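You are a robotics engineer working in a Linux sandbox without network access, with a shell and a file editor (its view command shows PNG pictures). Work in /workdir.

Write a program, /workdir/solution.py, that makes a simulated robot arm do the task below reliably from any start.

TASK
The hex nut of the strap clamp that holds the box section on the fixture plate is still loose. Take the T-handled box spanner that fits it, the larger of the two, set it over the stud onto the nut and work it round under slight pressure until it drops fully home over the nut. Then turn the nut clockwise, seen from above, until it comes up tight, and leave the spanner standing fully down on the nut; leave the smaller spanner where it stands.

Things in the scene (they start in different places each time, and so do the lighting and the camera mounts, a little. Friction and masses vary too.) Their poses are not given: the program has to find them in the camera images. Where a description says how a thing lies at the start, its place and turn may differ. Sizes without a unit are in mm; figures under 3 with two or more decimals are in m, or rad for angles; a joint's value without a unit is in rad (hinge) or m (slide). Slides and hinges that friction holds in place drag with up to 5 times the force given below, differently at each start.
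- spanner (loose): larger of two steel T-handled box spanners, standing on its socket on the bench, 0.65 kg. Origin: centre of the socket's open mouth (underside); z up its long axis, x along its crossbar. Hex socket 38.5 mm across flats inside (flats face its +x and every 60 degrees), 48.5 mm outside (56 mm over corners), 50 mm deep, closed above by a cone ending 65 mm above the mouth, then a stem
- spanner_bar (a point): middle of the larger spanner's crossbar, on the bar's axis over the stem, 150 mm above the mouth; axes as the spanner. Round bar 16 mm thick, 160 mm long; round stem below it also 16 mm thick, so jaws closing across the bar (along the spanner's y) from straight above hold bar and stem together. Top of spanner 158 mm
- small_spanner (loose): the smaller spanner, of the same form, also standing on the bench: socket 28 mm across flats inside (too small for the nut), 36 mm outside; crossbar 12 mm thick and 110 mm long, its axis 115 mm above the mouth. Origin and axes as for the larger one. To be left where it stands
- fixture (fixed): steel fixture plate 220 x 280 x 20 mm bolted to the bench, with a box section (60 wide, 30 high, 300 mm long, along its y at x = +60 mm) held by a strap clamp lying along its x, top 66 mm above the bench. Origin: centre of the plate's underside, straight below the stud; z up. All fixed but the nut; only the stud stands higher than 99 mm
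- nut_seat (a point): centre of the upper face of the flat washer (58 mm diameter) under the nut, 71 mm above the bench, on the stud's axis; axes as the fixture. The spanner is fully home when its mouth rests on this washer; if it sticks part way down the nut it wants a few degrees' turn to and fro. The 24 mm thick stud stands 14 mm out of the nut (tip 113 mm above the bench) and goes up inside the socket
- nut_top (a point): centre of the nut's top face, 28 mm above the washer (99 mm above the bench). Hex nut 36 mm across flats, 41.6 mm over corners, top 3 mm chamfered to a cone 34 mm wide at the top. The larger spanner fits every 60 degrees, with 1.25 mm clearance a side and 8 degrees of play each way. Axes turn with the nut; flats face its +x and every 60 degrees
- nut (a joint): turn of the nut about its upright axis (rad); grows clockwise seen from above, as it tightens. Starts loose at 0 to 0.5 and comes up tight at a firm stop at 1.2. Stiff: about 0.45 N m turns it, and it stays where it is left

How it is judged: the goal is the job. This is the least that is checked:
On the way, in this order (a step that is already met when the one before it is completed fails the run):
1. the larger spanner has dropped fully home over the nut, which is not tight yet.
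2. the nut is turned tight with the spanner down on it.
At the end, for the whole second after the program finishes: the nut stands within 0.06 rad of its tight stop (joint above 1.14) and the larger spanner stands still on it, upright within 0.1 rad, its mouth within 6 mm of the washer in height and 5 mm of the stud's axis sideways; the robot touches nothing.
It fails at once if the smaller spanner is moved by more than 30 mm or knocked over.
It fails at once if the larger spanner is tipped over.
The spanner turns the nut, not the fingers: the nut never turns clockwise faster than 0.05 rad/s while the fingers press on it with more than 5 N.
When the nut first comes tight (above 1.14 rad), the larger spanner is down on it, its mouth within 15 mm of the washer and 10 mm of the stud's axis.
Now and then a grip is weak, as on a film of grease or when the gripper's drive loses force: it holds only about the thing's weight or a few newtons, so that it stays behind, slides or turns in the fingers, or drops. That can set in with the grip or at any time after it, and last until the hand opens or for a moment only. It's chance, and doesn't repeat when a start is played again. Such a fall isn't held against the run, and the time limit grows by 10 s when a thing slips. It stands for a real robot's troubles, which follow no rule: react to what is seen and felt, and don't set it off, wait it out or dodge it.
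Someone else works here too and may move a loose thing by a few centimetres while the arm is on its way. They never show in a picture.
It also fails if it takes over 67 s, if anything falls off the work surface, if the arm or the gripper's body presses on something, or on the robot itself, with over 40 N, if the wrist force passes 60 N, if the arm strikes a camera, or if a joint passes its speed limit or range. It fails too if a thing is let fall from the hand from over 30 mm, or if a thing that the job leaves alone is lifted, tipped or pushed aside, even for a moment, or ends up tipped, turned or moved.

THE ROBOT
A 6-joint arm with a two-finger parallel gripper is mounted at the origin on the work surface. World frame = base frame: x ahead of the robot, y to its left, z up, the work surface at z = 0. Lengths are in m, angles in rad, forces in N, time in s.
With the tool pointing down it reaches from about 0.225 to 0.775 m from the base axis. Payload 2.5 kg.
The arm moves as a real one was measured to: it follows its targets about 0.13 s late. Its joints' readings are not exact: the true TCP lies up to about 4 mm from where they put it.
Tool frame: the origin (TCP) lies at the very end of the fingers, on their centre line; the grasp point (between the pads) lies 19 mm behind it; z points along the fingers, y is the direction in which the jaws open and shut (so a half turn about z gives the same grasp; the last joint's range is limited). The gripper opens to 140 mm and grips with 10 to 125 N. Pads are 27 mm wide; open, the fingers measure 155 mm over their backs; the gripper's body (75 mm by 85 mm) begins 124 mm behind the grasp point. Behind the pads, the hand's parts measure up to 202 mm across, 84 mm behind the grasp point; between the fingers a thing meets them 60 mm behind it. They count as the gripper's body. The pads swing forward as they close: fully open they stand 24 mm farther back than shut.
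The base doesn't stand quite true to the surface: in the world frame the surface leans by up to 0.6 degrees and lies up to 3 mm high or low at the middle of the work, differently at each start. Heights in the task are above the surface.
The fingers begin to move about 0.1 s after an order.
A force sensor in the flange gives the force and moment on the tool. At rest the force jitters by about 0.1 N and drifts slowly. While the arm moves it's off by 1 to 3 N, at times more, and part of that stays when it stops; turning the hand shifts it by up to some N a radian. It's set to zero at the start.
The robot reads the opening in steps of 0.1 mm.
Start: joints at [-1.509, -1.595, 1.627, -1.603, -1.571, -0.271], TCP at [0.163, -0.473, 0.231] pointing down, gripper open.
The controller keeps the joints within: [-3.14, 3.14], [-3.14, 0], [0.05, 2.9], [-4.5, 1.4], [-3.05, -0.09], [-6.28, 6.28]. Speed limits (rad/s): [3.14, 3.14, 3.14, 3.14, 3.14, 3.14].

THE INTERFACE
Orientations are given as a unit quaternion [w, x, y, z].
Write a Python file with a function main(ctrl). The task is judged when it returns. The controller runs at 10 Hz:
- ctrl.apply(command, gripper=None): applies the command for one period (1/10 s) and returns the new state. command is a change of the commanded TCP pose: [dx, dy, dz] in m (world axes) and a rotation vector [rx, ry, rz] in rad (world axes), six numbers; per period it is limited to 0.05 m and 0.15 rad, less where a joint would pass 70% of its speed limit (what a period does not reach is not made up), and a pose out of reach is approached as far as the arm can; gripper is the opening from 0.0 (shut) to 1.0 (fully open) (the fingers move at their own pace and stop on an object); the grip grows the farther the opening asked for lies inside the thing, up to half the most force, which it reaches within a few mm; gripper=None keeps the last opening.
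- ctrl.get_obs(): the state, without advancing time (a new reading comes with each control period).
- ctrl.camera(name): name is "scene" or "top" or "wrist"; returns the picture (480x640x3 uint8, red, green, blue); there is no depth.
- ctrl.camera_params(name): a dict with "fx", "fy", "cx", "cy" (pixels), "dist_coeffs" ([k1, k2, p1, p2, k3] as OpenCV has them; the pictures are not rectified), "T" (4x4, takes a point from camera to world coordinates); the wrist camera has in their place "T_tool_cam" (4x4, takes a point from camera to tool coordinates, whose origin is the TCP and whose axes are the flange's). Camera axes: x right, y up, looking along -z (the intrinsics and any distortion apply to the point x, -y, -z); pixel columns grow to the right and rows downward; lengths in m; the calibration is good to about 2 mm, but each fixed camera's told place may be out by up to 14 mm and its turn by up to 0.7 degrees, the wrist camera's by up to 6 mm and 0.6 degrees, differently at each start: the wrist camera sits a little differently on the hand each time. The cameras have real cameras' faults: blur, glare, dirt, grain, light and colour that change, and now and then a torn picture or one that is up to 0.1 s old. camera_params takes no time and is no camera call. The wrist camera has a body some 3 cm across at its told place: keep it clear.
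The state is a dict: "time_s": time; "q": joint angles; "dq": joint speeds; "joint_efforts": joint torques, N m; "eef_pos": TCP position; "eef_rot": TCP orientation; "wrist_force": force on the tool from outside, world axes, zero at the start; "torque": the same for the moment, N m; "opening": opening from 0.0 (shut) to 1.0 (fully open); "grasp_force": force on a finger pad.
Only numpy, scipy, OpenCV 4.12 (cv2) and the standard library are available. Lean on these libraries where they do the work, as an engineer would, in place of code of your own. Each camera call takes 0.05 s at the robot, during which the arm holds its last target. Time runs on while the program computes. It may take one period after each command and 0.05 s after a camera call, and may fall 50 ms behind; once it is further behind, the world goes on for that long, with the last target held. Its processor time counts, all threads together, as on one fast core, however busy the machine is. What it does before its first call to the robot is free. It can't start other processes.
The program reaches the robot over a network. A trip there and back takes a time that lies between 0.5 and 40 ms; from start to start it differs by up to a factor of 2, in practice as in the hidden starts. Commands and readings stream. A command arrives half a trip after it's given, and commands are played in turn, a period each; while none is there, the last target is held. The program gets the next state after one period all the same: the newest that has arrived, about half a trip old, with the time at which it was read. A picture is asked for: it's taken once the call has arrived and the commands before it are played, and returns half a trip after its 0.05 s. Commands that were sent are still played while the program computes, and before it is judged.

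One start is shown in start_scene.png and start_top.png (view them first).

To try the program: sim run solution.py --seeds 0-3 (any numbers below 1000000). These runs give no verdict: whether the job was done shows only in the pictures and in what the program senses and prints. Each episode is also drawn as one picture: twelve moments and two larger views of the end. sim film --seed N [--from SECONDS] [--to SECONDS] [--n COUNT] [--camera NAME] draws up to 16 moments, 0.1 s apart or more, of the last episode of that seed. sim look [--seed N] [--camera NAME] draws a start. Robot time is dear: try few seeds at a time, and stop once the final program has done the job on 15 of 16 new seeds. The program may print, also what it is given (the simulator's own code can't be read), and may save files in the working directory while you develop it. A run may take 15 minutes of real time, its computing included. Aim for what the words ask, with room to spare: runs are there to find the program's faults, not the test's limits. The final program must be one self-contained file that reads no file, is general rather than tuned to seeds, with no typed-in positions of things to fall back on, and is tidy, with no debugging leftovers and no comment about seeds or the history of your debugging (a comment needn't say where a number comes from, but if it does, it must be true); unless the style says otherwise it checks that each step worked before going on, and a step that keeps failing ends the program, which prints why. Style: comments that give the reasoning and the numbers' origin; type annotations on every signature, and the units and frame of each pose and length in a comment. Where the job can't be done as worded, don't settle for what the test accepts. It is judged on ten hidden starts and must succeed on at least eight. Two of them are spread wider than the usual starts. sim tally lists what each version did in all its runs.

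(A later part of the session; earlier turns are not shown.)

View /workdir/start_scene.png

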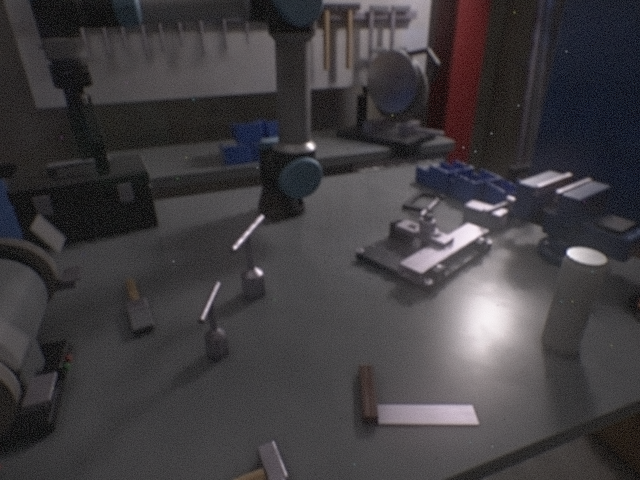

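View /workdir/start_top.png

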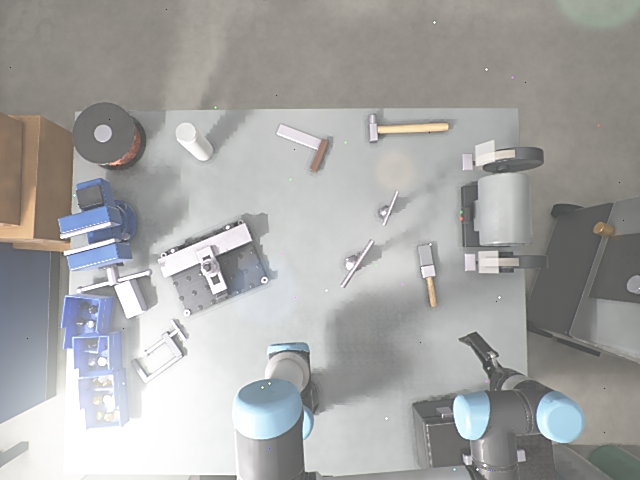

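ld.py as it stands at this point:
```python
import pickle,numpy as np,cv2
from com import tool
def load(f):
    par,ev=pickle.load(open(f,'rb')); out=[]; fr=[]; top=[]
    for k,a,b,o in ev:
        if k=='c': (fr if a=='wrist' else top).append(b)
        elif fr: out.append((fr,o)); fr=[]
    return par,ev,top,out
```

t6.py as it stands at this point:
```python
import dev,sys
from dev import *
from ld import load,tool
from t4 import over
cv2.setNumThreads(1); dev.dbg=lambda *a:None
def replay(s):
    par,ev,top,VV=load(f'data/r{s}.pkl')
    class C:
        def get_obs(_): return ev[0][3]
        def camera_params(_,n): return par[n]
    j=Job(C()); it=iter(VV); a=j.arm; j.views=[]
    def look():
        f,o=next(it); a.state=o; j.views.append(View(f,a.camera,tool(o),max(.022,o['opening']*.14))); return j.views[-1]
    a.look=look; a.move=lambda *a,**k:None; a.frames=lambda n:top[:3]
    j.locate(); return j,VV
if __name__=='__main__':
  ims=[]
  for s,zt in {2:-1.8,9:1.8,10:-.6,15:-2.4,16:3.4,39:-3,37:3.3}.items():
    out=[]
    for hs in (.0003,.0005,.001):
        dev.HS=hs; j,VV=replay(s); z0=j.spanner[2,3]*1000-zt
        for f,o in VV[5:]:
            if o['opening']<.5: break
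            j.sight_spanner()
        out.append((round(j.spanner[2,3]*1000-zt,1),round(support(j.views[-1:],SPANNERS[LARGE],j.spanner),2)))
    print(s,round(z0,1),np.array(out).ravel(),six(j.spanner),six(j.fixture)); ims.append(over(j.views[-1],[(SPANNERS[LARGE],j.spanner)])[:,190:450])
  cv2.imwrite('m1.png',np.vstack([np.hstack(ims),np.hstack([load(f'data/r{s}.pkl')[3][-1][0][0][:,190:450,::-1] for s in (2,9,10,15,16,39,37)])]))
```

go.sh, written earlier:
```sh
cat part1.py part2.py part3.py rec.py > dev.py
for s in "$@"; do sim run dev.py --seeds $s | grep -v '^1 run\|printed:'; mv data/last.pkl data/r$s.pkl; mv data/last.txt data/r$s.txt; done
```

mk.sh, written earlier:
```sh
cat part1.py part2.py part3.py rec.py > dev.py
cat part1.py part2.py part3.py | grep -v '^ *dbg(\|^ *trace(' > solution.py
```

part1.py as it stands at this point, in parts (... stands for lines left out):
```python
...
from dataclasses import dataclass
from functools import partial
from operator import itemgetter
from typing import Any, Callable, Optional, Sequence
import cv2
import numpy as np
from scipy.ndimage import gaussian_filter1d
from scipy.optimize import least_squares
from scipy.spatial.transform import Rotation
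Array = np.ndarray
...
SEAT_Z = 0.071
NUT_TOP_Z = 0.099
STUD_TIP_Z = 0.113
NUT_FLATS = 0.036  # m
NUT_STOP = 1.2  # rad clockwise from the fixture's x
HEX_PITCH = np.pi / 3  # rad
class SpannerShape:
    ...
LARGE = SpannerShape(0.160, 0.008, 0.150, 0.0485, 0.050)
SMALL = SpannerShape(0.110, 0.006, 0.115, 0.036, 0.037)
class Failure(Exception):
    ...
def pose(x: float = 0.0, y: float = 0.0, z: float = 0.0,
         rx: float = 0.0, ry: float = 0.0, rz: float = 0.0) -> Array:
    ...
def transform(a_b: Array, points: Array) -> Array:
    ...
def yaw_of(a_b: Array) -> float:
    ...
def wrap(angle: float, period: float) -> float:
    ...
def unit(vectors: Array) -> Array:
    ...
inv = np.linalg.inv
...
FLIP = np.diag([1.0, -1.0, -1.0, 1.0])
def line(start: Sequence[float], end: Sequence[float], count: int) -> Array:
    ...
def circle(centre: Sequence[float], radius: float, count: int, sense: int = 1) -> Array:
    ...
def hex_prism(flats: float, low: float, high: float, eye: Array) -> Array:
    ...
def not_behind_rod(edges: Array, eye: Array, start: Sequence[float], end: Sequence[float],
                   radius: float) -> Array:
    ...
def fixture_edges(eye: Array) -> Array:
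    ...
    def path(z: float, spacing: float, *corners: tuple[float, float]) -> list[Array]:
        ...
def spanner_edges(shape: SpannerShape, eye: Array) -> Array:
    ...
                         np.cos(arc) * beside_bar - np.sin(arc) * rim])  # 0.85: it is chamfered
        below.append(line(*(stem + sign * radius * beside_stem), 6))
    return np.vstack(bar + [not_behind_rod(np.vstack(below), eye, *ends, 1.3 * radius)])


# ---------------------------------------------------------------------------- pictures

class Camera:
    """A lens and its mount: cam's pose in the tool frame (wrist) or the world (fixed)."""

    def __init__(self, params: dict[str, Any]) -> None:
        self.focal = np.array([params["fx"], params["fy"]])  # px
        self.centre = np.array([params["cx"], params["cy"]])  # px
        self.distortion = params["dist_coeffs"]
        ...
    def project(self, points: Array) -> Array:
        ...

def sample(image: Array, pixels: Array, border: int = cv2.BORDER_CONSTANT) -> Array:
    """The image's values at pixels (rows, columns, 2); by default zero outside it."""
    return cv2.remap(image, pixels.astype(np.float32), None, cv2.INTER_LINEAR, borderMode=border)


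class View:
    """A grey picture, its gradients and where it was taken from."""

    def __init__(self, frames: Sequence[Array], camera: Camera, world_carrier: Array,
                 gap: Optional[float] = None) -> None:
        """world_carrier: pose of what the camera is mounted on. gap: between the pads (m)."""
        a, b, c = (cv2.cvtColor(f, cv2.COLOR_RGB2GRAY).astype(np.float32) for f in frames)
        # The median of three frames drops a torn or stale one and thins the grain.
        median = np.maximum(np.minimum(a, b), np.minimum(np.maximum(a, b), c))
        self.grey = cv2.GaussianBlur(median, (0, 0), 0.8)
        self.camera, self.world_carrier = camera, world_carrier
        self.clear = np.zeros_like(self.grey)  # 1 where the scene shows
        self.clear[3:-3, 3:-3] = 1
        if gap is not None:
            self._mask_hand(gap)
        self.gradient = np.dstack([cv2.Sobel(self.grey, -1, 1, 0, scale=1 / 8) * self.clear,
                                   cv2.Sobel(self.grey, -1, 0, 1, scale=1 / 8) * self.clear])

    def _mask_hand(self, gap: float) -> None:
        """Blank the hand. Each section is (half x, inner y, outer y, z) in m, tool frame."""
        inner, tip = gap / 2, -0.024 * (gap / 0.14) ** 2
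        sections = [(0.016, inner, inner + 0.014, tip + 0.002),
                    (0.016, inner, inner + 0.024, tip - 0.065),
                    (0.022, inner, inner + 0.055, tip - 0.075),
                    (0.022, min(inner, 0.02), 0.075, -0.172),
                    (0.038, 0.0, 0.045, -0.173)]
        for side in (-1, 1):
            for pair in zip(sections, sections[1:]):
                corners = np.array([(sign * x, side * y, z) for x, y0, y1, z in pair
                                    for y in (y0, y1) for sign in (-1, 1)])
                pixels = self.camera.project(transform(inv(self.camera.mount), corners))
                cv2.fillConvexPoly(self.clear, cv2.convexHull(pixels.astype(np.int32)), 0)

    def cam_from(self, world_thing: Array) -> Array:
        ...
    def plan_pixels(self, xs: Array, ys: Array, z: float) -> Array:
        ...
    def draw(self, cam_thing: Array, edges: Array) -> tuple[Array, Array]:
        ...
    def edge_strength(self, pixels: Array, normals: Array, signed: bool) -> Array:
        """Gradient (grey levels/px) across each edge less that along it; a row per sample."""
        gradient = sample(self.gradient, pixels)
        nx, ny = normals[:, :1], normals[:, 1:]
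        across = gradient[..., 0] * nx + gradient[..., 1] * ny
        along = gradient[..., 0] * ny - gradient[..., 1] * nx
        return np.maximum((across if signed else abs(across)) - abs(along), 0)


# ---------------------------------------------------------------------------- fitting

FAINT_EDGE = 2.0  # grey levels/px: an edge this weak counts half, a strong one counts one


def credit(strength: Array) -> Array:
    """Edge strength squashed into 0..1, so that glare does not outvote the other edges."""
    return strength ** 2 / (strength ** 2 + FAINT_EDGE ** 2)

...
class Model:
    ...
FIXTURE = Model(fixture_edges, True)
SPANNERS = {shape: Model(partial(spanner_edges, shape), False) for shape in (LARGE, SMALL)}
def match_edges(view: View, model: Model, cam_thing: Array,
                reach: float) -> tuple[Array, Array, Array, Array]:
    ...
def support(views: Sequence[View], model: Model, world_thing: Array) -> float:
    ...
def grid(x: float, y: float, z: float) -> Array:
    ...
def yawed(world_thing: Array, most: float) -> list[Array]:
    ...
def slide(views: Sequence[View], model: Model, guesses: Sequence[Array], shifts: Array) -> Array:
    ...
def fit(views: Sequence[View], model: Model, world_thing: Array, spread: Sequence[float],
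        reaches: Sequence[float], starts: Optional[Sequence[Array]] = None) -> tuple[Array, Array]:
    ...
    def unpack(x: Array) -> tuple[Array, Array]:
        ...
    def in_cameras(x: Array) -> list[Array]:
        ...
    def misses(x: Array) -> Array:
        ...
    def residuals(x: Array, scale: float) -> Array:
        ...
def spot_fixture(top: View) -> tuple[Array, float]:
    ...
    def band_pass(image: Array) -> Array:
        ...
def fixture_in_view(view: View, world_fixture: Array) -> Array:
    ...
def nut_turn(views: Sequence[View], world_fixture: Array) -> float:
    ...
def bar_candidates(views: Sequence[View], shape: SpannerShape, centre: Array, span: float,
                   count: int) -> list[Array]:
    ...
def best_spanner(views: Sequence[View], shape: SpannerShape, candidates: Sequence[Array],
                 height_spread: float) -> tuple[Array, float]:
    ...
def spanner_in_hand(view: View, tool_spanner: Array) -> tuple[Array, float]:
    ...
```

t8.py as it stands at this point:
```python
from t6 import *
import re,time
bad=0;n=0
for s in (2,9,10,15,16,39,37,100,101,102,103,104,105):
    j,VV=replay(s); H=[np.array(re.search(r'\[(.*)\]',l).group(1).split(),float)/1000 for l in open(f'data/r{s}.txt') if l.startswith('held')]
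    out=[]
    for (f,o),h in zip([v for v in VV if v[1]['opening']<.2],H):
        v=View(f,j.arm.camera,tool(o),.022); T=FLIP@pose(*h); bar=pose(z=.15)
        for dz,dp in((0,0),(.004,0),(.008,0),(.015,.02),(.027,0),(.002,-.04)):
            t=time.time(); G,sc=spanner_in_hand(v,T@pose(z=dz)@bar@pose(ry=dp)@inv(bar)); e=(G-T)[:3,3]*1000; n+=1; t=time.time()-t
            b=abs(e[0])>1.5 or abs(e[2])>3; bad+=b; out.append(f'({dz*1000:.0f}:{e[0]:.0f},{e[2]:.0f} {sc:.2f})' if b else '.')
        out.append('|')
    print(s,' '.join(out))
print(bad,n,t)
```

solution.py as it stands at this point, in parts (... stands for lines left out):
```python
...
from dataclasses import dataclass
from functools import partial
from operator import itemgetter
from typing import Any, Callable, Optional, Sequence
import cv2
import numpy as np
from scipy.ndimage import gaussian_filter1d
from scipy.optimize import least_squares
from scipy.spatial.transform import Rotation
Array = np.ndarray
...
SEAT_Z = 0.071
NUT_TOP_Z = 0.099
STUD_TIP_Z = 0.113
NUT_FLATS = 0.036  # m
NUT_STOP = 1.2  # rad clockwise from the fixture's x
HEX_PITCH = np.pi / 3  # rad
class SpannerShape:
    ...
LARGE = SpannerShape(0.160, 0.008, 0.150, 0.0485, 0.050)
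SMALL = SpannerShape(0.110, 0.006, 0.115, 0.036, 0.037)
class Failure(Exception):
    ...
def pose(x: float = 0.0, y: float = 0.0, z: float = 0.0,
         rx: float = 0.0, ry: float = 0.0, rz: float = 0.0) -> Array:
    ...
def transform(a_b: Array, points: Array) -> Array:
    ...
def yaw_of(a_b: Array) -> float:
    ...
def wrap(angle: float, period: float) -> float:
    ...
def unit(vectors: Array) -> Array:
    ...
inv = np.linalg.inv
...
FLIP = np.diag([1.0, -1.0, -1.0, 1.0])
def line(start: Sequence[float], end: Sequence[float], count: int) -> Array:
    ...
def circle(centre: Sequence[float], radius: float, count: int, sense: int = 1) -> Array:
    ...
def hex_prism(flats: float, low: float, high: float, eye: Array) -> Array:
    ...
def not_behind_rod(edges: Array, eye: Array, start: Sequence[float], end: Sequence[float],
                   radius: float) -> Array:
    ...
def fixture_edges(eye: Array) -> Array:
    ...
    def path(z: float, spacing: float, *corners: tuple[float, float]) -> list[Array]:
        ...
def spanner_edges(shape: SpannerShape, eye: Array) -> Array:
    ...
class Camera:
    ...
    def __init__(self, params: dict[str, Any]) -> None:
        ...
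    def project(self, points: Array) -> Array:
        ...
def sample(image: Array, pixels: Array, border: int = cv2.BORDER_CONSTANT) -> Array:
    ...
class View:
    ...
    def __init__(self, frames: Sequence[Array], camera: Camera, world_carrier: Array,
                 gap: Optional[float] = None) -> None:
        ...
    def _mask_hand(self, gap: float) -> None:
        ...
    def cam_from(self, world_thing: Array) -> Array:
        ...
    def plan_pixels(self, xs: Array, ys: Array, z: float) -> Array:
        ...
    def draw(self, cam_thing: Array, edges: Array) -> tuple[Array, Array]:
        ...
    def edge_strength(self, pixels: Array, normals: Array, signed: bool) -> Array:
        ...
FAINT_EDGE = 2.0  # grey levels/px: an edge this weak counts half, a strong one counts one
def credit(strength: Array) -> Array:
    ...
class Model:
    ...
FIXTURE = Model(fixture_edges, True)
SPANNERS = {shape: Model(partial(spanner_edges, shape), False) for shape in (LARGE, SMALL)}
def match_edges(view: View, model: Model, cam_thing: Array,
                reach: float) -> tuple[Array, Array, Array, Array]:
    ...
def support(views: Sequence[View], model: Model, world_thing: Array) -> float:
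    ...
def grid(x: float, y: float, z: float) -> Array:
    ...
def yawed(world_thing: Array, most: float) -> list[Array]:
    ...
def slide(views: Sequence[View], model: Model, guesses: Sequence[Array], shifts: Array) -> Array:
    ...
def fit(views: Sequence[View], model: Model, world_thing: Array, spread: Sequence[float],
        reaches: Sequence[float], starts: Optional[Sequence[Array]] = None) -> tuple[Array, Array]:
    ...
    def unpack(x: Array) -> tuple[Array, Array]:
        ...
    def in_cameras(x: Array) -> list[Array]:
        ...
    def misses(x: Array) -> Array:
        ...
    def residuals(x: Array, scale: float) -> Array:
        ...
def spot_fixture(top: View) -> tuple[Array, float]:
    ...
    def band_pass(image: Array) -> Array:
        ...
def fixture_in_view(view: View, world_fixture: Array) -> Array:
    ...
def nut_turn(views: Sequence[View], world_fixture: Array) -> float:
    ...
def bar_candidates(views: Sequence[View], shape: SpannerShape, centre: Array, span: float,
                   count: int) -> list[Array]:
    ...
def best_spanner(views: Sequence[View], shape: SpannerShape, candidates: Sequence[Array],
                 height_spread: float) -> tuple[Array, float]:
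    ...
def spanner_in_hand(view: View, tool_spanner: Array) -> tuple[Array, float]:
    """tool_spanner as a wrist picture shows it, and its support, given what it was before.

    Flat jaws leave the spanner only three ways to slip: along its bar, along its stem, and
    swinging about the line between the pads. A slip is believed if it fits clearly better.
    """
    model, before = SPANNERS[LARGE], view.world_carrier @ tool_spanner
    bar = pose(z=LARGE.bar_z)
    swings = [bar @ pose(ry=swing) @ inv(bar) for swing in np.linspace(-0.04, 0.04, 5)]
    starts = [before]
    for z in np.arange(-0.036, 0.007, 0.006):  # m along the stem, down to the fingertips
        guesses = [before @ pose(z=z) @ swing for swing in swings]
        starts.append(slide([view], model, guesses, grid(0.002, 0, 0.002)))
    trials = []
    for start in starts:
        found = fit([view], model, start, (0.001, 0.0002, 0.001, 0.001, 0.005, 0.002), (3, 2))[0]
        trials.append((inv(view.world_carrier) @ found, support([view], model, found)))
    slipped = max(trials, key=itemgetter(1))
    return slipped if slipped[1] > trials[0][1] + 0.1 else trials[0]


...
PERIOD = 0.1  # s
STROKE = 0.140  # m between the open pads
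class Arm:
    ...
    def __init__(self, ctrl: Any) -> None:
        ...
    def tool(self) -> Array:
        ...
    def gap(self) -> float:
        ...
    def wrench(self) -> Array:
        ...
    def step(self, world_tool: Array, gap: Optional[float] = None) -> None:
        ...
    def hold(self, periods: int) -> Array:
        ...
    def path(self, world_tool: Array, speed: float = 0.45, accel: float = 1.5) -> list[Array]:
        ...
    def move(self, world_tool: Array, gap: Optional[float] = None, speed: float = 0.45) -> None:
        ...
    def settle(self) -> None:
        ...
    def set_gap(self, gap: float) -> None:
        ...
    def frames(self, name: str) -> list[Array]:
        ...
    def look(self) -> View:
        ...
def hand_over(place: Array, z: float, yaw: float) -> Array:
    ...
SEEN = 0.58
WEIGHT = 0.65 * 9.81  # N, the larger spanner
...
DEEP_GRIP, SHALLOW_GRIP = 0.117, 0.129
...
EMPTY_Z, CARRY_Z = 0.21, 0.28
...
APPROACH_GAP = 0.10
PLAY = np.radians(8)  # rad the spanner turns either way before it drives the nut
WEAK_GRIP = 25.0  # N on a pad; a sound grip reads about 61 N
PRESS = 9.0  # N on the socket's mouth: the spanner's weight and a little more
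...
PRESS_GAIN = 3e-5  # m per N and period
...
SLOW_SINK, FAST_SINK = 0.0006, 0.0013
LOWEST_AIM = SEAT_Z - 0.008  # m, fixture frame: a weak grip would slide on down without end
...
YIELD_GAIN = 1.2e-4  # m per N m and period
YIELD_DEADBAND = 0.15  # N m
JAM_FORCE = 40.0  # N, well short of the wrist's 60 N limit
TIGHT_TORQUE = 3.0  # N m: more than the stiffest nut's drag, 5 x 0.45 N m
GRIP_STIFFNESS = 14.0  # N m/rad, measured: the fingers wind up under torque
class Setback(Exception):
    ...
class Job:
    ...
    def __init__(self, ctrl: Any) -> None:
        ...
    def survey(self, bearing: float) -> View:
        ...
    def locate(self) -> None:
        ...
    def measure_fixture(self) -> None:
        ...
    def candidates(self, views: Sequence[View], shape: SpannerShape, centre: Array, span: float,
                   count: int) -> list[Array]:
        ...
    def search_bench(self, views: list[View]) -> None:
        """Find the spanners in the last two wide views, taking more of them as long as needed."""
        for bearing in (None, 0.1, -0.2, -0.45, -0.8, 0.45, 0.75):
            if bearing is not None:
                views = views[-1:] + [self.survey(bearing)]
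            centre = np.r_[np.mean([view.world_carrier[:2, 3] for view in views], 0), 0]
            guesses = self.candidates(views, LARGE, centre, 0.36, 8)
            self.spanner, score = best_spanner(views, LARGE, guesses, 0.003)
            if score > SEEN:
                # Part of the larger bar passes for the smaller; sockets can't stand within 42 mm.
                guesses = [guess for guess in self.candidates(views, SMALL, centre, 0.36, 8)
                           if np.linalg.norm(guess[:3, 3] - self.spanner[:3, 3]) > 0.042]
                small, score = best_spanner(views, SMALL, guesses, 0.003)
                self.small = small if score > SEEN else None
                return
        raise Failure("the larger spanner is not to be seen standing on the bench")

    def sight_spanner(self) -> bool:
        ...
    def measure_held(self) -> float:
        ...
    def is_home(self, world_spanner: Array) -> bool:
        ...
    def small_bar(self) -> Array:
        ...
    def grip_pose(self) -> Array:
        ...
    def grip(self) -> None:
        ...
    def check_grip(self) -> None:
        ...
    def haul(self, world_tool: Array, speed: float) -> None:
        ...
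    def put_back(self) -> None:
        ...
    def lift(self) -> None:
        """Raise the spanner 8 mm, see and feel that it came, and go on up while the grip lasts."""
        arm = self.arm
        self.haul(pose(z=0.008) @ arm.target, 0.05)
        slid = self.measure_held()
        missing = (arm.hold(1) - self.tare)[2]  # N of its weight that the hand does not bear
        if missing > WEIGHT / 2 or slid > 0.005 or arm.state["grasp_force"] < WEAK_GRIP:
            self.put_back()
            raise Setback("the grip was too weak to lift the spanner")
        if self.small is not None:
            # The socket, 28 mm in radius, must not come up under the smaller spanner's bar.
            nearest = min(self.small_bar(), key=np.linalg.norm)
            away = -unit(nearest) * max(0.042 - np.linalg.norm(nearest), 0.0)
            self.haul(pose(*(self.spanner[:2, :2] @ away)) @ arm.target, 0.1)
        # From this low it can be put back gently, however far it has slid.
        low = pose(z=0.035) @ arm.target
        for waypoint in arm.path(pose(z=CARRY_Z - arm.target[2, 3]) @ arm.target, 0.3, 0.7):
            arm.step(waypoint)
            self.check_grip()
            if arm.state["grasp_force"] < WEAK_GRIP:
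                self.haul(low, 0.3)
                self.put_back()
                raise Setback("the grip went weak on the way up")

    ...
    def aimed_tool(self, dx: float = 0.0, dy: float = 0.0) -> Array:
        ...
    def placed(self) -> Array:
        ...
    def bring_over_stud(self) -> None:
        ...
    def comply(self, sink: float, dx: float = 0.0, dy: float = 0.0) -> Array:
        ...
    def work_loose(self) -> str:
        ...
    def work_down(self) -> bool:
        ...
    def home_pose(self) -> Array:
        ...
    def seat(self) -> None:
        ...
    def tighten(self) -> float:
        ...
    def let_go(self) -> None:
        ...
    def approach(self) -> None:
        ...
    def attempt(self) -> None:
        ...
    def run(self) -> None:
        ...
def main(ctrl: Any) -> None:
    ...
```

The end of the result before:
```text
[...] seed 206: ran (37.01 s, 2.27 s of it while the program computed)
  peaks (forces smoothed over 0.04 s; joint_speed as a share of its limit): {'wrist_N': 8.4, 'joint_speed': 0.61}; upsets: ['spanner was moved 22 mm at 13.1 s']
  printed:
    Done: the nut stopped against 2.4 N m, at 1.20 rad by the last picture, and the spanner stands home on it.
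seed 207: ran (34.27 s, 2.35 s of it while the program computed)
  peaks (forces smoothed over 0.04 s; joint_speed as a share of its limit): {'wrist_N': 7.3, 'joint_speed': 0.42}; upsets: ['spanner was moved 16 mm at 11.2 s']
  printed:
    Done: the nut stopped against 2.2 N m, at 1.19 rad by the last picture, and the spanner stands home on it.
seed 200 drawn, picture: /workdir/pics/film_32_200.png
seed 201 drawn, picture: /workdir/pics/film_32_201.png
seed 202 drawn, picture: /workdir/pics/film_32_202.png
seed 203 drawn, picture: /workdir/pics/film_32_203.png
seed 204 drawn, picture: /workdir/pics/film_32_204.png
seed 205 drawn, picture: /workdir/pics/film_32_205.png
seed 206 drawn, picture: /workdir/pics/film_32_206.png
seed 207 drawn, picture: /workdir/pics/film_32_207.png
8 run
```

```bash
cd /workdir; bash go.sh 205 | grep -v fixview; python3 -c "
from ld import *
np.set_printoptions(suppress=True,precision=2)
par,ev,top,V=load('data/r205.pkl')
for k,a,b,o in ev:
    if k=='a' and 13<o['time_s']<19: print(o['time_s'],o['eef_pos']*1000,o['wrist_force'],o['torque'],round(o['opening']*140,1),round(o['grasp_force'],1))
cv2.imwrite('m1.png',np.hstack([v[0][0][:,170:470] for v in V[5:11]])[...,::-1])"
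```

View /workdir/m1.png

```text
seed 205: ran (41.86 s, 3.17 s of it while the program computed)
  peaks (forces smoothed over 0.04 s; joint_speed as a share of its limit): {'wrist_N': 8.61, 'joint_speed': 0.44}; upsets: ['spanner was moved 21 mm at 12.0 s']
    fixture [ 652.7  214.2    2.     6.2   -6.5 -275.3] [ 2.5  2.6  4.3  5.9 -1.9 -1.7] 0.969 0.407
    large [ 415.5 -231.3    0.8    4.9   -5.1 1583. ] 0.65
    small [ 648.2 -239.9    1.9    7.9   -6.9 2715.8] 0.655
    sight 12.725 [ 418.3 -255.6    0.1    6.9   -8.6 1581.4] 0.468
    large [ 413.8 -252.7   -0.5    6.6   -5.7 1593.8] 0.639
    small [ 390.4 -372.8   -5.6    7.9   -6.   243.1] 0.6
    sight 18.917 [ 413.5 -253.2   -0.4    5.4   -5.7 1584.8] 0.7
    sight 20.708 [ 413.9 -253.2   -1.3    5.    -8.8 1584.4] 0.776
    grip 21.808 [   0.    0. -117.   -0.    0.    0.] 0.014 61.724
    held 22.508 [   0.7    0.1 -117.2   -0.5   -2.6    0.3] 0.508
    lift 0.001 -2.633
    held 26.817 [   1.5    0.2 -117.    -0.7   -2.5    0.3] 0.661
    seat 34.458 [    0.6     0.8    69.7     0.2    -0.4 -1481.7]
    tight 38.558 0.983 2.268 1.181 0.014
    sight 40.358 [  652.6   214.1    72.1     6.3    -4.2 -2667. ] 0.893
    final [    0.2     0.3    70.2    -0.5     2.2 -2391.7] -0.005
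    Done: the nut stopped against 2.3 N m, at 1.20 rad by the last picture, and the spanner stands home on it.
    END 40.55
seed 205 drawn, picture: /workdir/pics/film_33_205.png
13.025 [ 415.5  -231.26  210.8 ] [-0.87  1.32 -0.25] [ 0.03 -0.01 -0.05] 100.0 0.0
13.125 [ 415.57 -231.26  211.07] [-0.78  1.26  0.21] [ 0.02  0.02 -0.04] 118.2 0.0
13.225 [ 415.9  -231.42  211.99] [-1.2   0.49 -0.18] [ 0.02  0.01 -0.03] 139.4 0.0
13.325 [ 416.35 -231.71  213.63] [-1.32  1.35  0.08] [ 0.01  0.02 -0.04] 140.0 0.0
13.425 [ 417.11 -232.11  216.08] [-1.92  1.74  0.01] [ 0.02  0.04 -0.08] 140.0 0.0
13.525 [ 418.05 -232.63  219.27] [-1.35  1.59 -0.03] [ 0.05 -0.   -0.05] 140.0 0.0
13.625 [ 419.22 -233.28  223.19] [-1.23  1.52  1.03] [ 0.01  0.02 -0.04] 140.0 0.0
13.725 [ 420.61 -234.08  227.82] [-0.68  2.03 -0.78] [ 0.03  0.01 -0.05] 140.0 0.0
13.825 [ 422.2  -234.96  233.1 ] [-2.08  0.99 -0.2 ] [ 0.01  0.03 -0.03] 140.0 0.0
13.925 [ 423.95 -235.96  239.03] [-1.91 -0.21  0.66] [ 0.01  0.02 -0.03] 140.0 0.0
14.025 [ 425.87 -237.01  245.49] [-0.61  0.5  -0.82] [ 0.02  0.01 -0.04] 140.0 0.0
14.125 [ 427.99 -238.16  252.49] [-0.53  1.17 -0.91] [ 0.02  0.02 -0.05] 140.0 0.0
14.225 [ 430.19 -239.44  259.89] [-2.    1.8  -0.51] [ 0.03  0.03 -0.02] 140.0 0.0
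14.325 [ 432.52 -240.71  267.73] [-1.79  1.58  0.48] [ 0.02  0.02 -0.04] 140.0 0.0
14.425 [ 434.95 -242.05  275.89] [-2.5   1.48 -0.42] [ 0.03  0.02 -0.03] 140.0 0.0
14.525 [ 437.46 -243.48  284.29] [-1.04  2.18 -0.1 ] [ 0.02 -0.01 -0.03] 140.0 0.0
14.625 [ 440.01 -244.88  292.86] [-0.    1.93 -1.21] [ 0.03  0.01 -0.05] 140.0 0.0
14.725 [ 442.61 -246.36  301.57] [-0.62  0.55 -0.89] [ 0.03  0.   -0.03] 140.0 0.0
14.825 [ 445.2  -247.77  310.31] [-0.34  0.94 -0.39] [ 0.01  0.   -0.01] 140.0 0.0
14.925 [ 447.77 -249.23  318.94] [0.19 1.12 1.46] [ 0.03  0.   -0.02] 140.0 0.0
15.025 [ 450.31 -250.64  327.52] [0.72 0.43 1.1 ] [ 0.03 -0.01 -0.01] 140.0 0.0
15.125 [ 452.82 -252.05  335.92] [0.56 1.17 0.86] [0.05 0.02 0.01] 140.0 0.0
15.225 [ 455.24 -253.36  344.  ] [1.19 0.19 0.3 ] [ 0.01 -0.   -0.02] 140.0 0.0
15.325 [ 457.54 -254.63  351.79] [ 0.23 -0.14 -1.03] [0.02 0.   0.  ] 140.0 0.0
15.425 [ 459.75 -255.86  359.16] [ 0.29  0.28 -0.02] [ 0.   -0.01  0.01] 140.0 0.0
15.525 [ 461.81 -257.04  366.05] [-0.9   1.3  -0.21] [ 0.02 -0.02 -0.01] 140.0 0.0
15.625 [ 463.72 -258.07  372.53] [ 0.11  0.61 -0.62] [0. 0. 0.] 140.0 0.0
15.725 [ 465.43 -259.04  378.3 ] [ 0.79 -0.45 -0.17] [-0.   -0.   -0.03] 140.0 0.0
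15.825 [ 466.98 -259.9   383.5 ] [-0.48 -0.07 -0.41] [-0.01 -0.    0.01] 140.0 0.0
15.925 [ 468.31 -260.65  388.07] [ 0.34 -0.35 -0.86] [ 0.01  0.01 -0.02] 140.0 0.0
16.025 [ 469.47 -261.32  391.89] [ 0.18 -0.68  0.54] [ 0.   -0.01  0.01] 140.0 0.0
16.125 [ 470.37 -261.8   395.01] [-0.59 -0.65  1.1 ] [ 0.01 -0.01 -0.  ] 140.0 0.0
16.225 [ 471.11 -262.18  397.33] [-0.61  0.1  -0.57] [0.   0.01 0.01] 140.0 0.0
16.325 [ 471.56 -262.42  398.89] [-0.38 -0.56  0.37] [-0.01 -0.01  0.  ] 140.0 0.0
16.425 [ 471.76 -262.57  399.63] [-0.7   0.19  0.42] [0.01 0.   0.03] 140.0 0.0
16.525 [ 471.85 -262.63  399.92] [-0.7  -0.63  0.2 ] [-0.    0.01  0.01] 140.0 0.0
16.625 [ 471.86 -262.57  399.97] [-1.04 -0.5   0.27] [0.01 0.02 0.02] 140.0 0.0
17.7167 [ 471.64 -262.65  399.55] [-0.1  -0.77  0.75] [-0.02 -0.02 -0.01] 140.0 0.0
17.8167 [ 469.66 -262.42  395.26] [2.31 0.5  2.39] [ 0.01 -0.12 -0.  ] 121.9 0.0
17.9167 [ 463.84 -261.57  382.99] [ 0.83 -0.47  1.88] [ 0.01 -0.1  -0.02] 100.5 0.0
18.0167 [ 454.13 -260.    362.88] [ 1.49 -0.24  1.61] [ 0.01 -0.08 -0.02] 100.0 0.0
18.1167 [ 442.25 -258.    338.4 ] [ 2.53 -0.26  3.57] [ 0.04 -0.05 -0.05] 100.0 0.0
18.2167 [ 430.48 -255.84  314.17] [ 0.59 -0.51  0.91] [ 0.04  0.03 -0.02] 100.0 0.0
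18.3167 [ 421.09 -253.98  295.06] [ 0.3   1.12 -1.78] [ 0.04  0.08 -0.03] 100.0 0.0
18.4167 [ 415.91 -252.98  284.57] [ 0.31 -0.11 -0.53] [ 0.03  0.05 -0.03] 100.0 0.0
18.5167 [ 414.24 -252.71  281.05] [-0.25 -1.11  1.06] [ 0.02 -0.01 -0.04] 100.0 0.0
18.6167 [ 413.89 -252.66  280.27] [ 0.32 -1.04  1.52] [ 0.01 -0.03 -0.03] 100.0 0.0
18.7167 [ 413.81 -252.7   280.05] [ 0.28 -1.51  1.19] [ 0.01 -0.03 -0.04] 100.0 0.0
```

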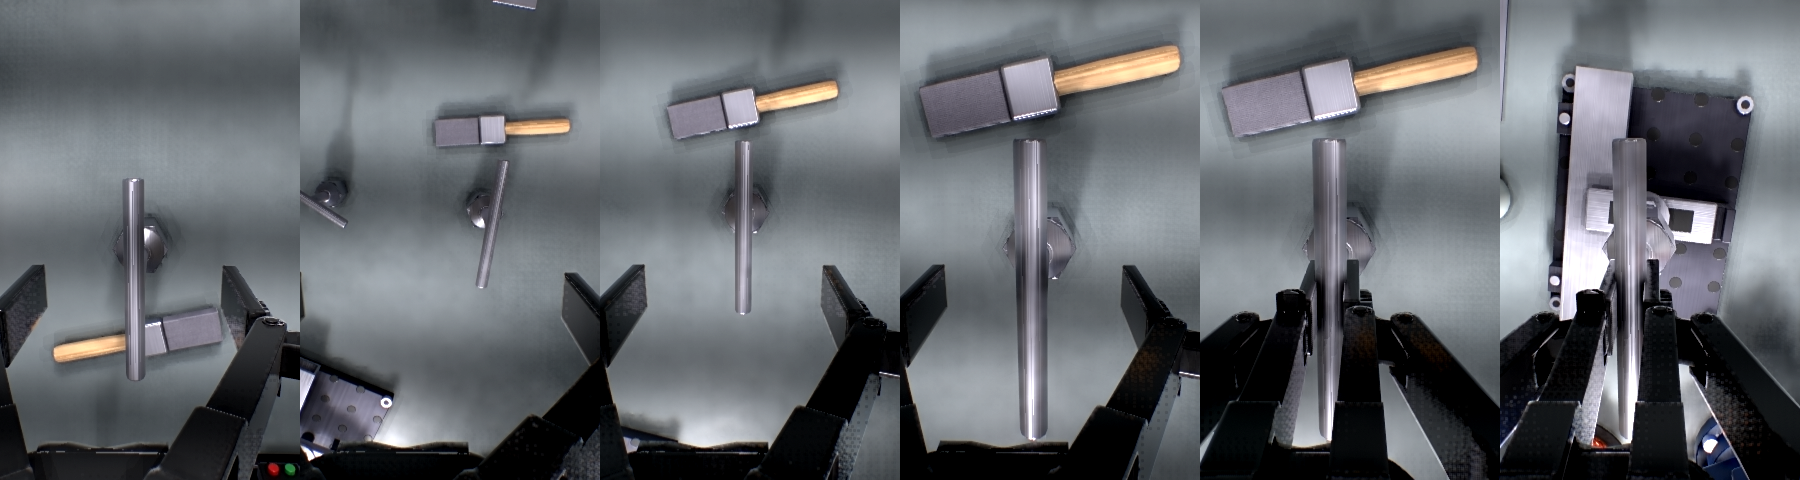

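```bash
cd /workdir; python3 - <<'E'
s=open('part1.py').read()
def cut(a,b,new):
    global s
    i=s.index(a); j=s.index(b,i); s=s[:i]+new+s[j:]
s=s.replace('"""A grey picture, its','"""A picture, its')
s=s.replace("        a, b, c = (cv2.cvtColor(f, cv2.COLOR_RGB2GRAY).astype(np.float32) for f in frames)\n","        a, b, c = frames\n")
s=s.replace("np.minimum(np.maximum(a, b), c))\n","np.minimum(np.maximum(a, b), c)).astype(np.float32)\n")
s=s.replace("        self.grey = cv2.GaussianBlur(median, (0, 0), 0.8)\n","""        self.grey = cv2.GaussianBlur(cv2.cvtColor(median, cv2.COLOR_RGB2GRAY), (0, 0), 0.8)
        # Steel can be just as grey as the bench, which is greener, though.
        tint = cv2.GaussianBlur(cv2.transform(median, TINT), (0, 0), 1.2)
""")
cut("        self.gradient = np.dstack","    def _mask_hand","""        self.gradient = cv2.merge([cv2.Sobel(image, -1, dx, 1 - dx, scale=1 / 8) * self.clear
                                   for dx in (1, 0) for image in (self.grey, tint)])

""")
cut("        nx, ny = normals[:, :1]","\n\n# ---------------------------------------------------------------------------- fitting","""        nx, ny = normals[:, :1, None], normals[:, 1:, None]
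        across = gradient[..., :2] * nx + gradient[..., 2:] * ny  # of grey and of tint
        along = gradient[..., :2] * ny - gradient[..., 2:] * nx
        if signed:
            return np.maximum(across[..., 0] - abs(along[..., 0]), 0)
        strength = np.maximum(abs(across) - abs(along), 0)
        return np.sqrt(strength[..., 0] ** 2 + strength[..., 1] ** 2)
""")
s=s.replace("class Camera:","TINT = np.array([[2.0, -4.0, 2.0]])  # RGB weights: magenta against green, scaled up to rival grey\n\n\nclass Camera:")
open('part1.py','w').write(s)
E
bash mk.sh; cat > t10.py <<'E'
from t6 import *
import re
m=SPANNERS[LARGE]; k=float(sys.argv[1]); dev.TINT=np.array([[.5,-1,.5]])*k; print('K',k); bad=0
for s in (205,2,9,10,15,16,39,37,100,101,102,103,104,105):
    j,VV=replay(s); V=j.views[:2]; S=j.spanner; c=np.r_[np.mean([w.world_carrier[:2,3] for w in V],0),0]
    oth=[best_spanner(V,LARGE,[g],.003) for g in j.candidates(V,LARGE,c,.36,8)]
    out=[f'{s} sv {support(V,m,S):.2f}/{max(sc for T,sc in oth if np.linalg.norm((T-S)[:2,3])>.015):.2f} sight']
    for f,o in VV[5:]:
        if o['opening']<.5: break
        j.sight_spanner(); out.append(f'{support(j.views[-1:],m,j.spanner):.2f}')
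    out.append(str(six(j.spanner)[:3]))
    H=[np.array(re.search(r'\[(.*)\]',l).group(1).split(),float)/1000 for l in open(f'data/r{s}.txt') if l.startswith('grip')][0]; T=FLIP@pose(*H)
    for f,o in [v for v in VV if v[1]['opening']<.2][:2]:
        v=View(f,j.arm.camera,tool(o),.022); G,sc=spanner_in_hand(v,T); G2,sc2=spanner_in_hand(v,T@pose(z=.018))
        out.append(f'| {sc:.2f} {np.round((G-T)[[0,2],3]*1000,1)} {sc2:.2f} {np.round((G2-T)[[0,2],3]*1000)}')
    print(*out)
E
for k in 0 4 8; do OMP_NUM_THREADS=1 python3 t10.py $k > o$k.txt & done; wait; cat o0.txt o4.txt o8.txt
```

```text
K 0.0
205 sv 0.65/0.44 sight 0.24 0.63 0.70 0.77 [ 413.9 -253.3   -1. ] | 0.51 [0.6 0.1] 0.58 [ 3. -3.] | 0.67 [ 1.3 -0.1] 0.66 [ 2. -2.]
2 sv 0.68/0.35 sight 0.86 0.87 0.88 [ 626.1 -171.5   -1. ] | 0.79 [0.6 0.1] 0.79 [1. 0.] | 0.82 [0.5 0.1] 0.82 [0. 0.]
9 sv 0.71/0.39 sight 0.77 0.78 0.81 [507.5 -59.9   1.9] | 0.76 [0.5 0.3] 0.76 [0. 0.] | 0.76 [0.4 0.7] 0.75 [-3. 15.]
10 sv 0.76/0.42 sight 0.86 0.91 [ 548.  -147.    -0.3] | 0.71 [-0.1  0.4] 0.71 [-0.  0.] | 0.70 [ 0.3 -0.1] 0.69 [1. 0.]
15 sv 0.73/0.39 sight 0.89 0.91 [ 549.1 -234.9   -2.6] | 0.70 [0.2 0.2] 0.73 [-0.  3.] | 0.65 [ 0.5 -0. ] 0.73 [0. 3.]
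16 sv 0.69/0.39 sight 0.80 0.83 [ 565.9 -234.7    3.2] | 0.74 [ 0.4 -0.2] 0.74 [ 0. -0.] | 0.66 [ 1.1 -0.7] 0.75 [ 2. -2.]
39 sv 0.75/0.45 sight 0.83 0.77 [ 393.4 -197.9   -3.8] | 0.65 [ 0.3 -0.5] 0.64 [-0.  3.] | 0.68 [-0.3 -0.2] 0.75 [-0.  3.]
37 sv 0.90/0.43 sight 0.95 0.89 [ 561.8 -416.8    2.6] | 0.66 [-0.   0.7] 0.70 [-2. 11.] | 0.66 [-0.2  0.5] 0.70 [-0.  2.]
100 sv 0.77/0.41 sight 0.85 0.86 [590.5 -76.2   0.4] | 0.73 [-0.6  0.5] 0.71 [-3.  2.] | 0.74 [0.2 0.3] 0.74 [0. 0.]
101 sv 0.79/0.36 sight 0.88 0.89 [ 635.  -178.1    2.9] | 0.75 [0.1 0.3] 0.75 [0. 0.] | 0.78 [-0.   0.3] 0.78 [-0.  0.]
102 sv 0.76/0.36 sight 0.89 0.85 [ 510.9 -223.6   -3.6] | 0.63 [0.2 0.6] 0.71 [-0.  4.] | 0.62 [0.2 0.3] 0.70 [0. 4.]
103 sv 0.80/0.41 sight 0.88 0.95 [ 396.6 -272.5   -0.8] | 0.89 [0.1 0.5] 0.89 [0. 0.] | 0.83 [ 0.3 -0.3] 0.83 [ 0. -0.]
104 sv 0.76/0.43 sight 0.91 0.90 [ 456.8 -235.9   -0.7] | 0.75 [0.1 0.3] 0.75 [0. 0.] | 0.67 [0.1 0.2] 0.67 [0. 0.]
105 sv 0.75/0.43 sight 0.84 0.85 0.91 [ 578.  -212.9    1.6] | 0.88 [0.1 0.1] 0.88 [0. 0.] | 0.86 [0.3 0.3] 0.86 [0. 0.]
K 4.0
205 sv 0.76/0.50 sight 0.67 0.75 0.83 0.82 [ 414.  -253.4   -1.7] | 0.63 [0.8 0.4] 0.66 [1. 3.] | 0.67 [ 1.3 -0.1] 0.65 [ 2. -2.]
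2 sv 0.78/0.35 sight 0.90 0.89 0.91 [ 626.1 -171.5   -1. ] | 0.80 [0.6 0. ] 0.80 [1. 0.] | 0.85 [0.5 0.1] 0.85 [0. 0.]
9 sv 0.74/0.39 sight 0.80 0.77 0.82 [507.6 -59.9   1.9] | 0.76 [0.5 0.3] 0.80 [0. 2.] | 0.76 [0.4 0.7] 0.83 [0. 3.]
10 sv 0.82/0.46 sight 0.90 0.94 [ 548.1 -147.1   -0.2] | 0.75 [-0.1 -0. ] 0.75 [-0. -0.] | 0.70 [ 0.3 -0.1] 0.70 [1. 0.]
15 sv 0.75/0.40 sight 0.90 0.92 [ 549.1 -234.9   -2.6] | 0.71 [ 0.2 -0.2] 0.74 [-0.  3.] | 0.65 [ 0.5 -0.2] 0.73 [0. 3.]
16 sv 0.73/0.39 sight 0.84 0.85 [ 565.9 -234.7    3.2] | 0.74 [ 0.4 -0.2] 0.75 [ 2. -2.] | 0.67 [ 1.1 -0.7] 0.76 [ 2. -2.]
39 sv 0.78/0.44 sight 0.82 0.79 [ 393.4 -197.9   -4. ] | 0.67 [ 0.3 -0.5] 0.68 [2. 2.] | 0.68 [-0.3 -0.1] 0.76 [-0.  3.]
37 sv 0.91/0.46 sight 0.94 0.89 [ 561.8 -416.9    2.5] | 0.67 [-0.1  0.7] 0.70 [-2. 11.] | 0.67 [-0.2  0.5] 0.70 [-0.  4.]
100 sv 0.81/0.43 sight 0.88 0.87 [590.7 -76.1   0.5] | 0.75 [-0.6  0.5] 0.75 [-3.  2.] | 0.78 [0.2 0.1] 0.78 [0. 0.]
101 sv 0.80/0.37 sight 0.88 0.88 [ 635.  -178.1    2.9] | 0.75 [0.1 0.3] 0.75 [0. 0.] | 0.79 [-0.   0.3] 0.79 [-0.  0.]
102 sv 0.84/0.37 sight 0.92 0.88 [ 510.9 -223.7   -3.7] | 0.66 [0.  0.6] 0.72 [-0.  4.] | 0.63 [0.2 0.3] 0.72 [-0.  3.]
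103 sv 0.82/0.42 sight 0.89 0.95 [ 396.6 -272.5   -0.8] | 0.91 [0.1 0.4] 0.91 [0. 0.] | 0.86 [ 0.3 -0.3] 0.86 [ 0. -0.]
104 sv 0.85/0.45 sight 0.92 0.93 [ 456.9 -235.9   -0.6] | 0.80 [0.  0.3] 0.80 [0. 0.] | 0.69 [-0.   0.7] 0.69 [-0.  1.]
105 sv 0.81/0.43 sight 0.84 0.90 0.93 [ 577.9 -212.9    1.6] | 0.89 [0.1 0. ] 0.89 [0. 0.] | 0.87 [0.3 0.3] 0.87 [0. 0.]
K 8.0
205 sv 0.82/0.51 sight 0.74 0.83 0.87 0.85 [ 413.9 -253.3   -2.2] | 0.66 [0.8 0.3] 0.67 [1. 3.] | 0.69 [ 1.3 -0.1] 0.67 [ 2. -2.]
2 sv 0.83/0.39 sight 0.93 0.91 0.91 [ 626.2 -171.4   -1. ] | 0.81 [ 0.6 -0. ] 0.81 [ 1. -0.] | 0.85 [0.4 0.1] 0.85 [0. 0.]
9 sv 0.77/0.43 sight 0.83 0.77 0.83 [507.5 -60.    1.6] | 0.77 [0.5 0.3] 0.85 [0. 2.] | 0.79 [0.4 0.7] 0.87 [0. 3.]
10 sv 0.85/0.51 sight 0.94 0.95 [ 548.2 -147.    -0.1] | 0.77 [-0.1 -0.1] 0.77 [-0. -0.] | 0.70 [ 0.3 -0.1] 0.73 [ 1. -1.]
15 sv 0.81/0.46 sight 0.93 0.93 [ 549.4 -235.    -2.4] | 0.70 [ 0.2 -0.3] 0.74 [-0.  3.] | 0.66 [ 0.5 -0.3] 0.74 [0. 3.]
16 sv 0.74/0.40 sight 0.89 0.92 [ 565.8 -234.5    3.2] | 0.76 [ 0.3 -0.2] 0.76 [ 2. -2.] | 0.77 [ 2.2 -1.8] 0.77 [ 2. -2.]
39 sv 0.80/0.45 sight 0.83 0.80 [ 393.4 -197.9   -3.9] | 0.68 [ 0.3 -0.5] 0.70 [2. 2.] | 0.69 [-0.3 -0.1] 0.76 [-0.  3.]
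37 sv 0.92/0.50 sight 0.96 0.89 [ 561.8 -416.9    2.5] | 0.67 [-0.1  0.7] 0.70 [-3. 11.] | 0.68 [-0.2  0.5] 0.71 [-0.  4.]
100 sv 0.84/0.48 sight 0.91 0.89 [590.5 -76.2   0.5] | 0.78 [-0.8  0.5] 0.77 [-3.  2.] | 0.79 [0.2 0.1] 0.79 [0. 0.]
101 sv 0.81/0.39 sight 0.89 0.87 [ 634.9 -178.     3. ] | 0.76 [0.2 0.2] 0.76 [-0.  3.] | 0.81 [-0.   0.3] 0.81 [-0.  0.]
102 sv 0.88/0.41 sight 0.93 0.90 [ 510.8 -223.8   -3.8] | 0.70 [-0.   0.5] 0.75 [-2. 10.] | 0.64 [0.3 0.4] 0.73 [-0.  3.]
103 sv 0.84/0.45 sight 0.91 0.96 [ 396.7 -272.5   -0.7] | 0.93 [0.1 0.4] 0.93 [0. 0.] | 0.86 [ 0.3 -0.3] 0.87 [0. 2.]
104 sv 0.88/0.47 sight 0.94 0.94 [ 456.7 -235.9   -0.6] | 0.82 [0.  0.2] 0.82 [0. 0.] | 0.70 [0.  0.4] 0.70 [0. 0.]
105 sv 0.83/0.45 sight 0.85 0.91 0.94 [ 577.9 -212.9    1.7] | 0.90 [ 0.2 -0.1] 0.90 [ 0. -0.] | 0.87 [0.3 0.3] 0.87 [0. 0.]
```

```bash
cd /workdir; python3 - <<'E'
s=open('part1.py').read()
s=s.replace("[[2.0, -4.0, 2.0]]","[[3.0, -6.0, 3.0]]").replace("slipped[1] > trials[0][1] + 0.1 ","slipped[1] > max(trials[0][1] + 0.13, 0.64) ")
open('part1.py','w').write(s)
s=open('part3.py').read()
s=s.replace("if missing > WEIGHT / 2 or","if missing > 0.6 * WEIGHT or")
s=s.replace("                self.small = small if score > SEEN else None\n","                if score > SEEN + 0.07:  # clutter mimics its short outline more easily\n                    self.small = small\n")
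open('part3.py','w').write(s)
E
bash mk.sh; awk 'length>100{print FILENAME":"NR}' solution.py; sim run solution.py --seeds 300-307 | grep -v 'printed:'
```

```text
seed 300: ran (35.64 s, 2.75 s of it while the program computed)
  peaks (forces smoothed over 0.04 s; joint_speed as a share of its limit): {'wrist_N': 7.12, 'joint_speed': 0.42}; upsets: ['spanner was moved 15 mm at 12.6 s']
    Done: the nut stopped against 2.0 N m, at 1.20 rad by the last picture, and the spanner stands home on it.
seed 301: ran (33.77 s, 2.69 s of it while the program computed)
  peaks (forces smoothed over 0.04 s; joint_speed as a share of its limit): {'wrist_N': 9.3, 'joint_speed': 0.42}; upsets: ['spanner was moved 23 mm at 11.1 s']
    Done: the nut stopped against 2.4 N m, at 1.20 rad by the last picture, and the spanner stands home on it.
seed 302: ran (36.03 s, 2.67 s of it while the program computed)
  peaks (forces smoothed over 0.04 s; joint_speed as a share of its limit): {'wrist_N': 7.39, 'joint_speed': 0.54}; upsets: ['spanner was moved 35 mm at 11.9 s']
    Done: the nut stopped against 2.1 N m, at 1.20 rad by the last picture, and the spanner stands home on it.
seed 303: ran (33.82 s, 2.71 s of it while the program computed)
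  peaks (forces smoothed over 0.04 s; joint_speed as a share of its limit): {'wrist_N': 8.34, 'joint_speed': 0.42}
    Done: the nut stopped against 2.3 N m, at 1.19 rad by the last picture, and the spanner stands home on it.
seed 304: ran (36.8 s, 2.62 s of it while the program computed)
  peaks (forces smoothed over 0.04 s; joint_speed as a share of its limit): {'wrist_N': 7.42, 'joint_speed': 0.43}
    Done: the nut stopped against 2.3 N m, at 1.19 rad by the last picture, and the spanner stands home on it.
seed 305: ran (35.39 s, 2.53 s of it while the program computed)
  peaks (forces smoothed over 0.04 s; joint_speed as a share of its limit): {'wrist_N': 6.45, 'joint_speed': 0.57}; upsets: ['spanner was moved 32 mm at 11.4 s']
    Done: the nut stopped against 2.4 N m, at 1.20 rad by the last picture, and the spanner stands home on it.
seed 306: ran (40.82 s, 3.38 s of it while the program computed)
  peaks (forces smoothed over 0.04 s; joint_speed as a share of its limit): {'wrist_N': 7.47, 'joint_speed': 0.6}; upsets: ['spanner was moved 31 mm at 11.2 s']
    At 16.6 s the grip was too weak to lift the spanner.
    Done: the nut stopped against 2.3 N m, at 1.20 rad by the last picture, and the spanner stands home on it.
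seed 307: ran (35.46 s, 2.5 s of it while the program computed)
  peaks (forces smoothed over 0.04 s; joint_speed as a share of its limit): {'wrist_N': 8.44, 'joint_speed': 0.5}
    Done: the nut stopped against 2.1 N m, at 1.23 rad by the last picture, and the spanner stands home on it.
seed 300 drawn, picture: /workdir/pics/film_41_300.png
seed 301 drawn, picture: /workdir/pics/film_41_301.png
seed 302 drawn, picture: /workdir/pics/film_41_302.png
seed 303 drawn, picture: /workdir/pics/film_41_303.png
seed 304 drawn, picture: /workdir/pics/film_41_304.png
seed 305 drawn, picture: /workdir/pics/film_41_305.png
seed 306 drawn, picture: /workdir/pics/film_41_306.png
seed 307 drawn, picture: /workdir/pics/film_41_307.png
8 run
```

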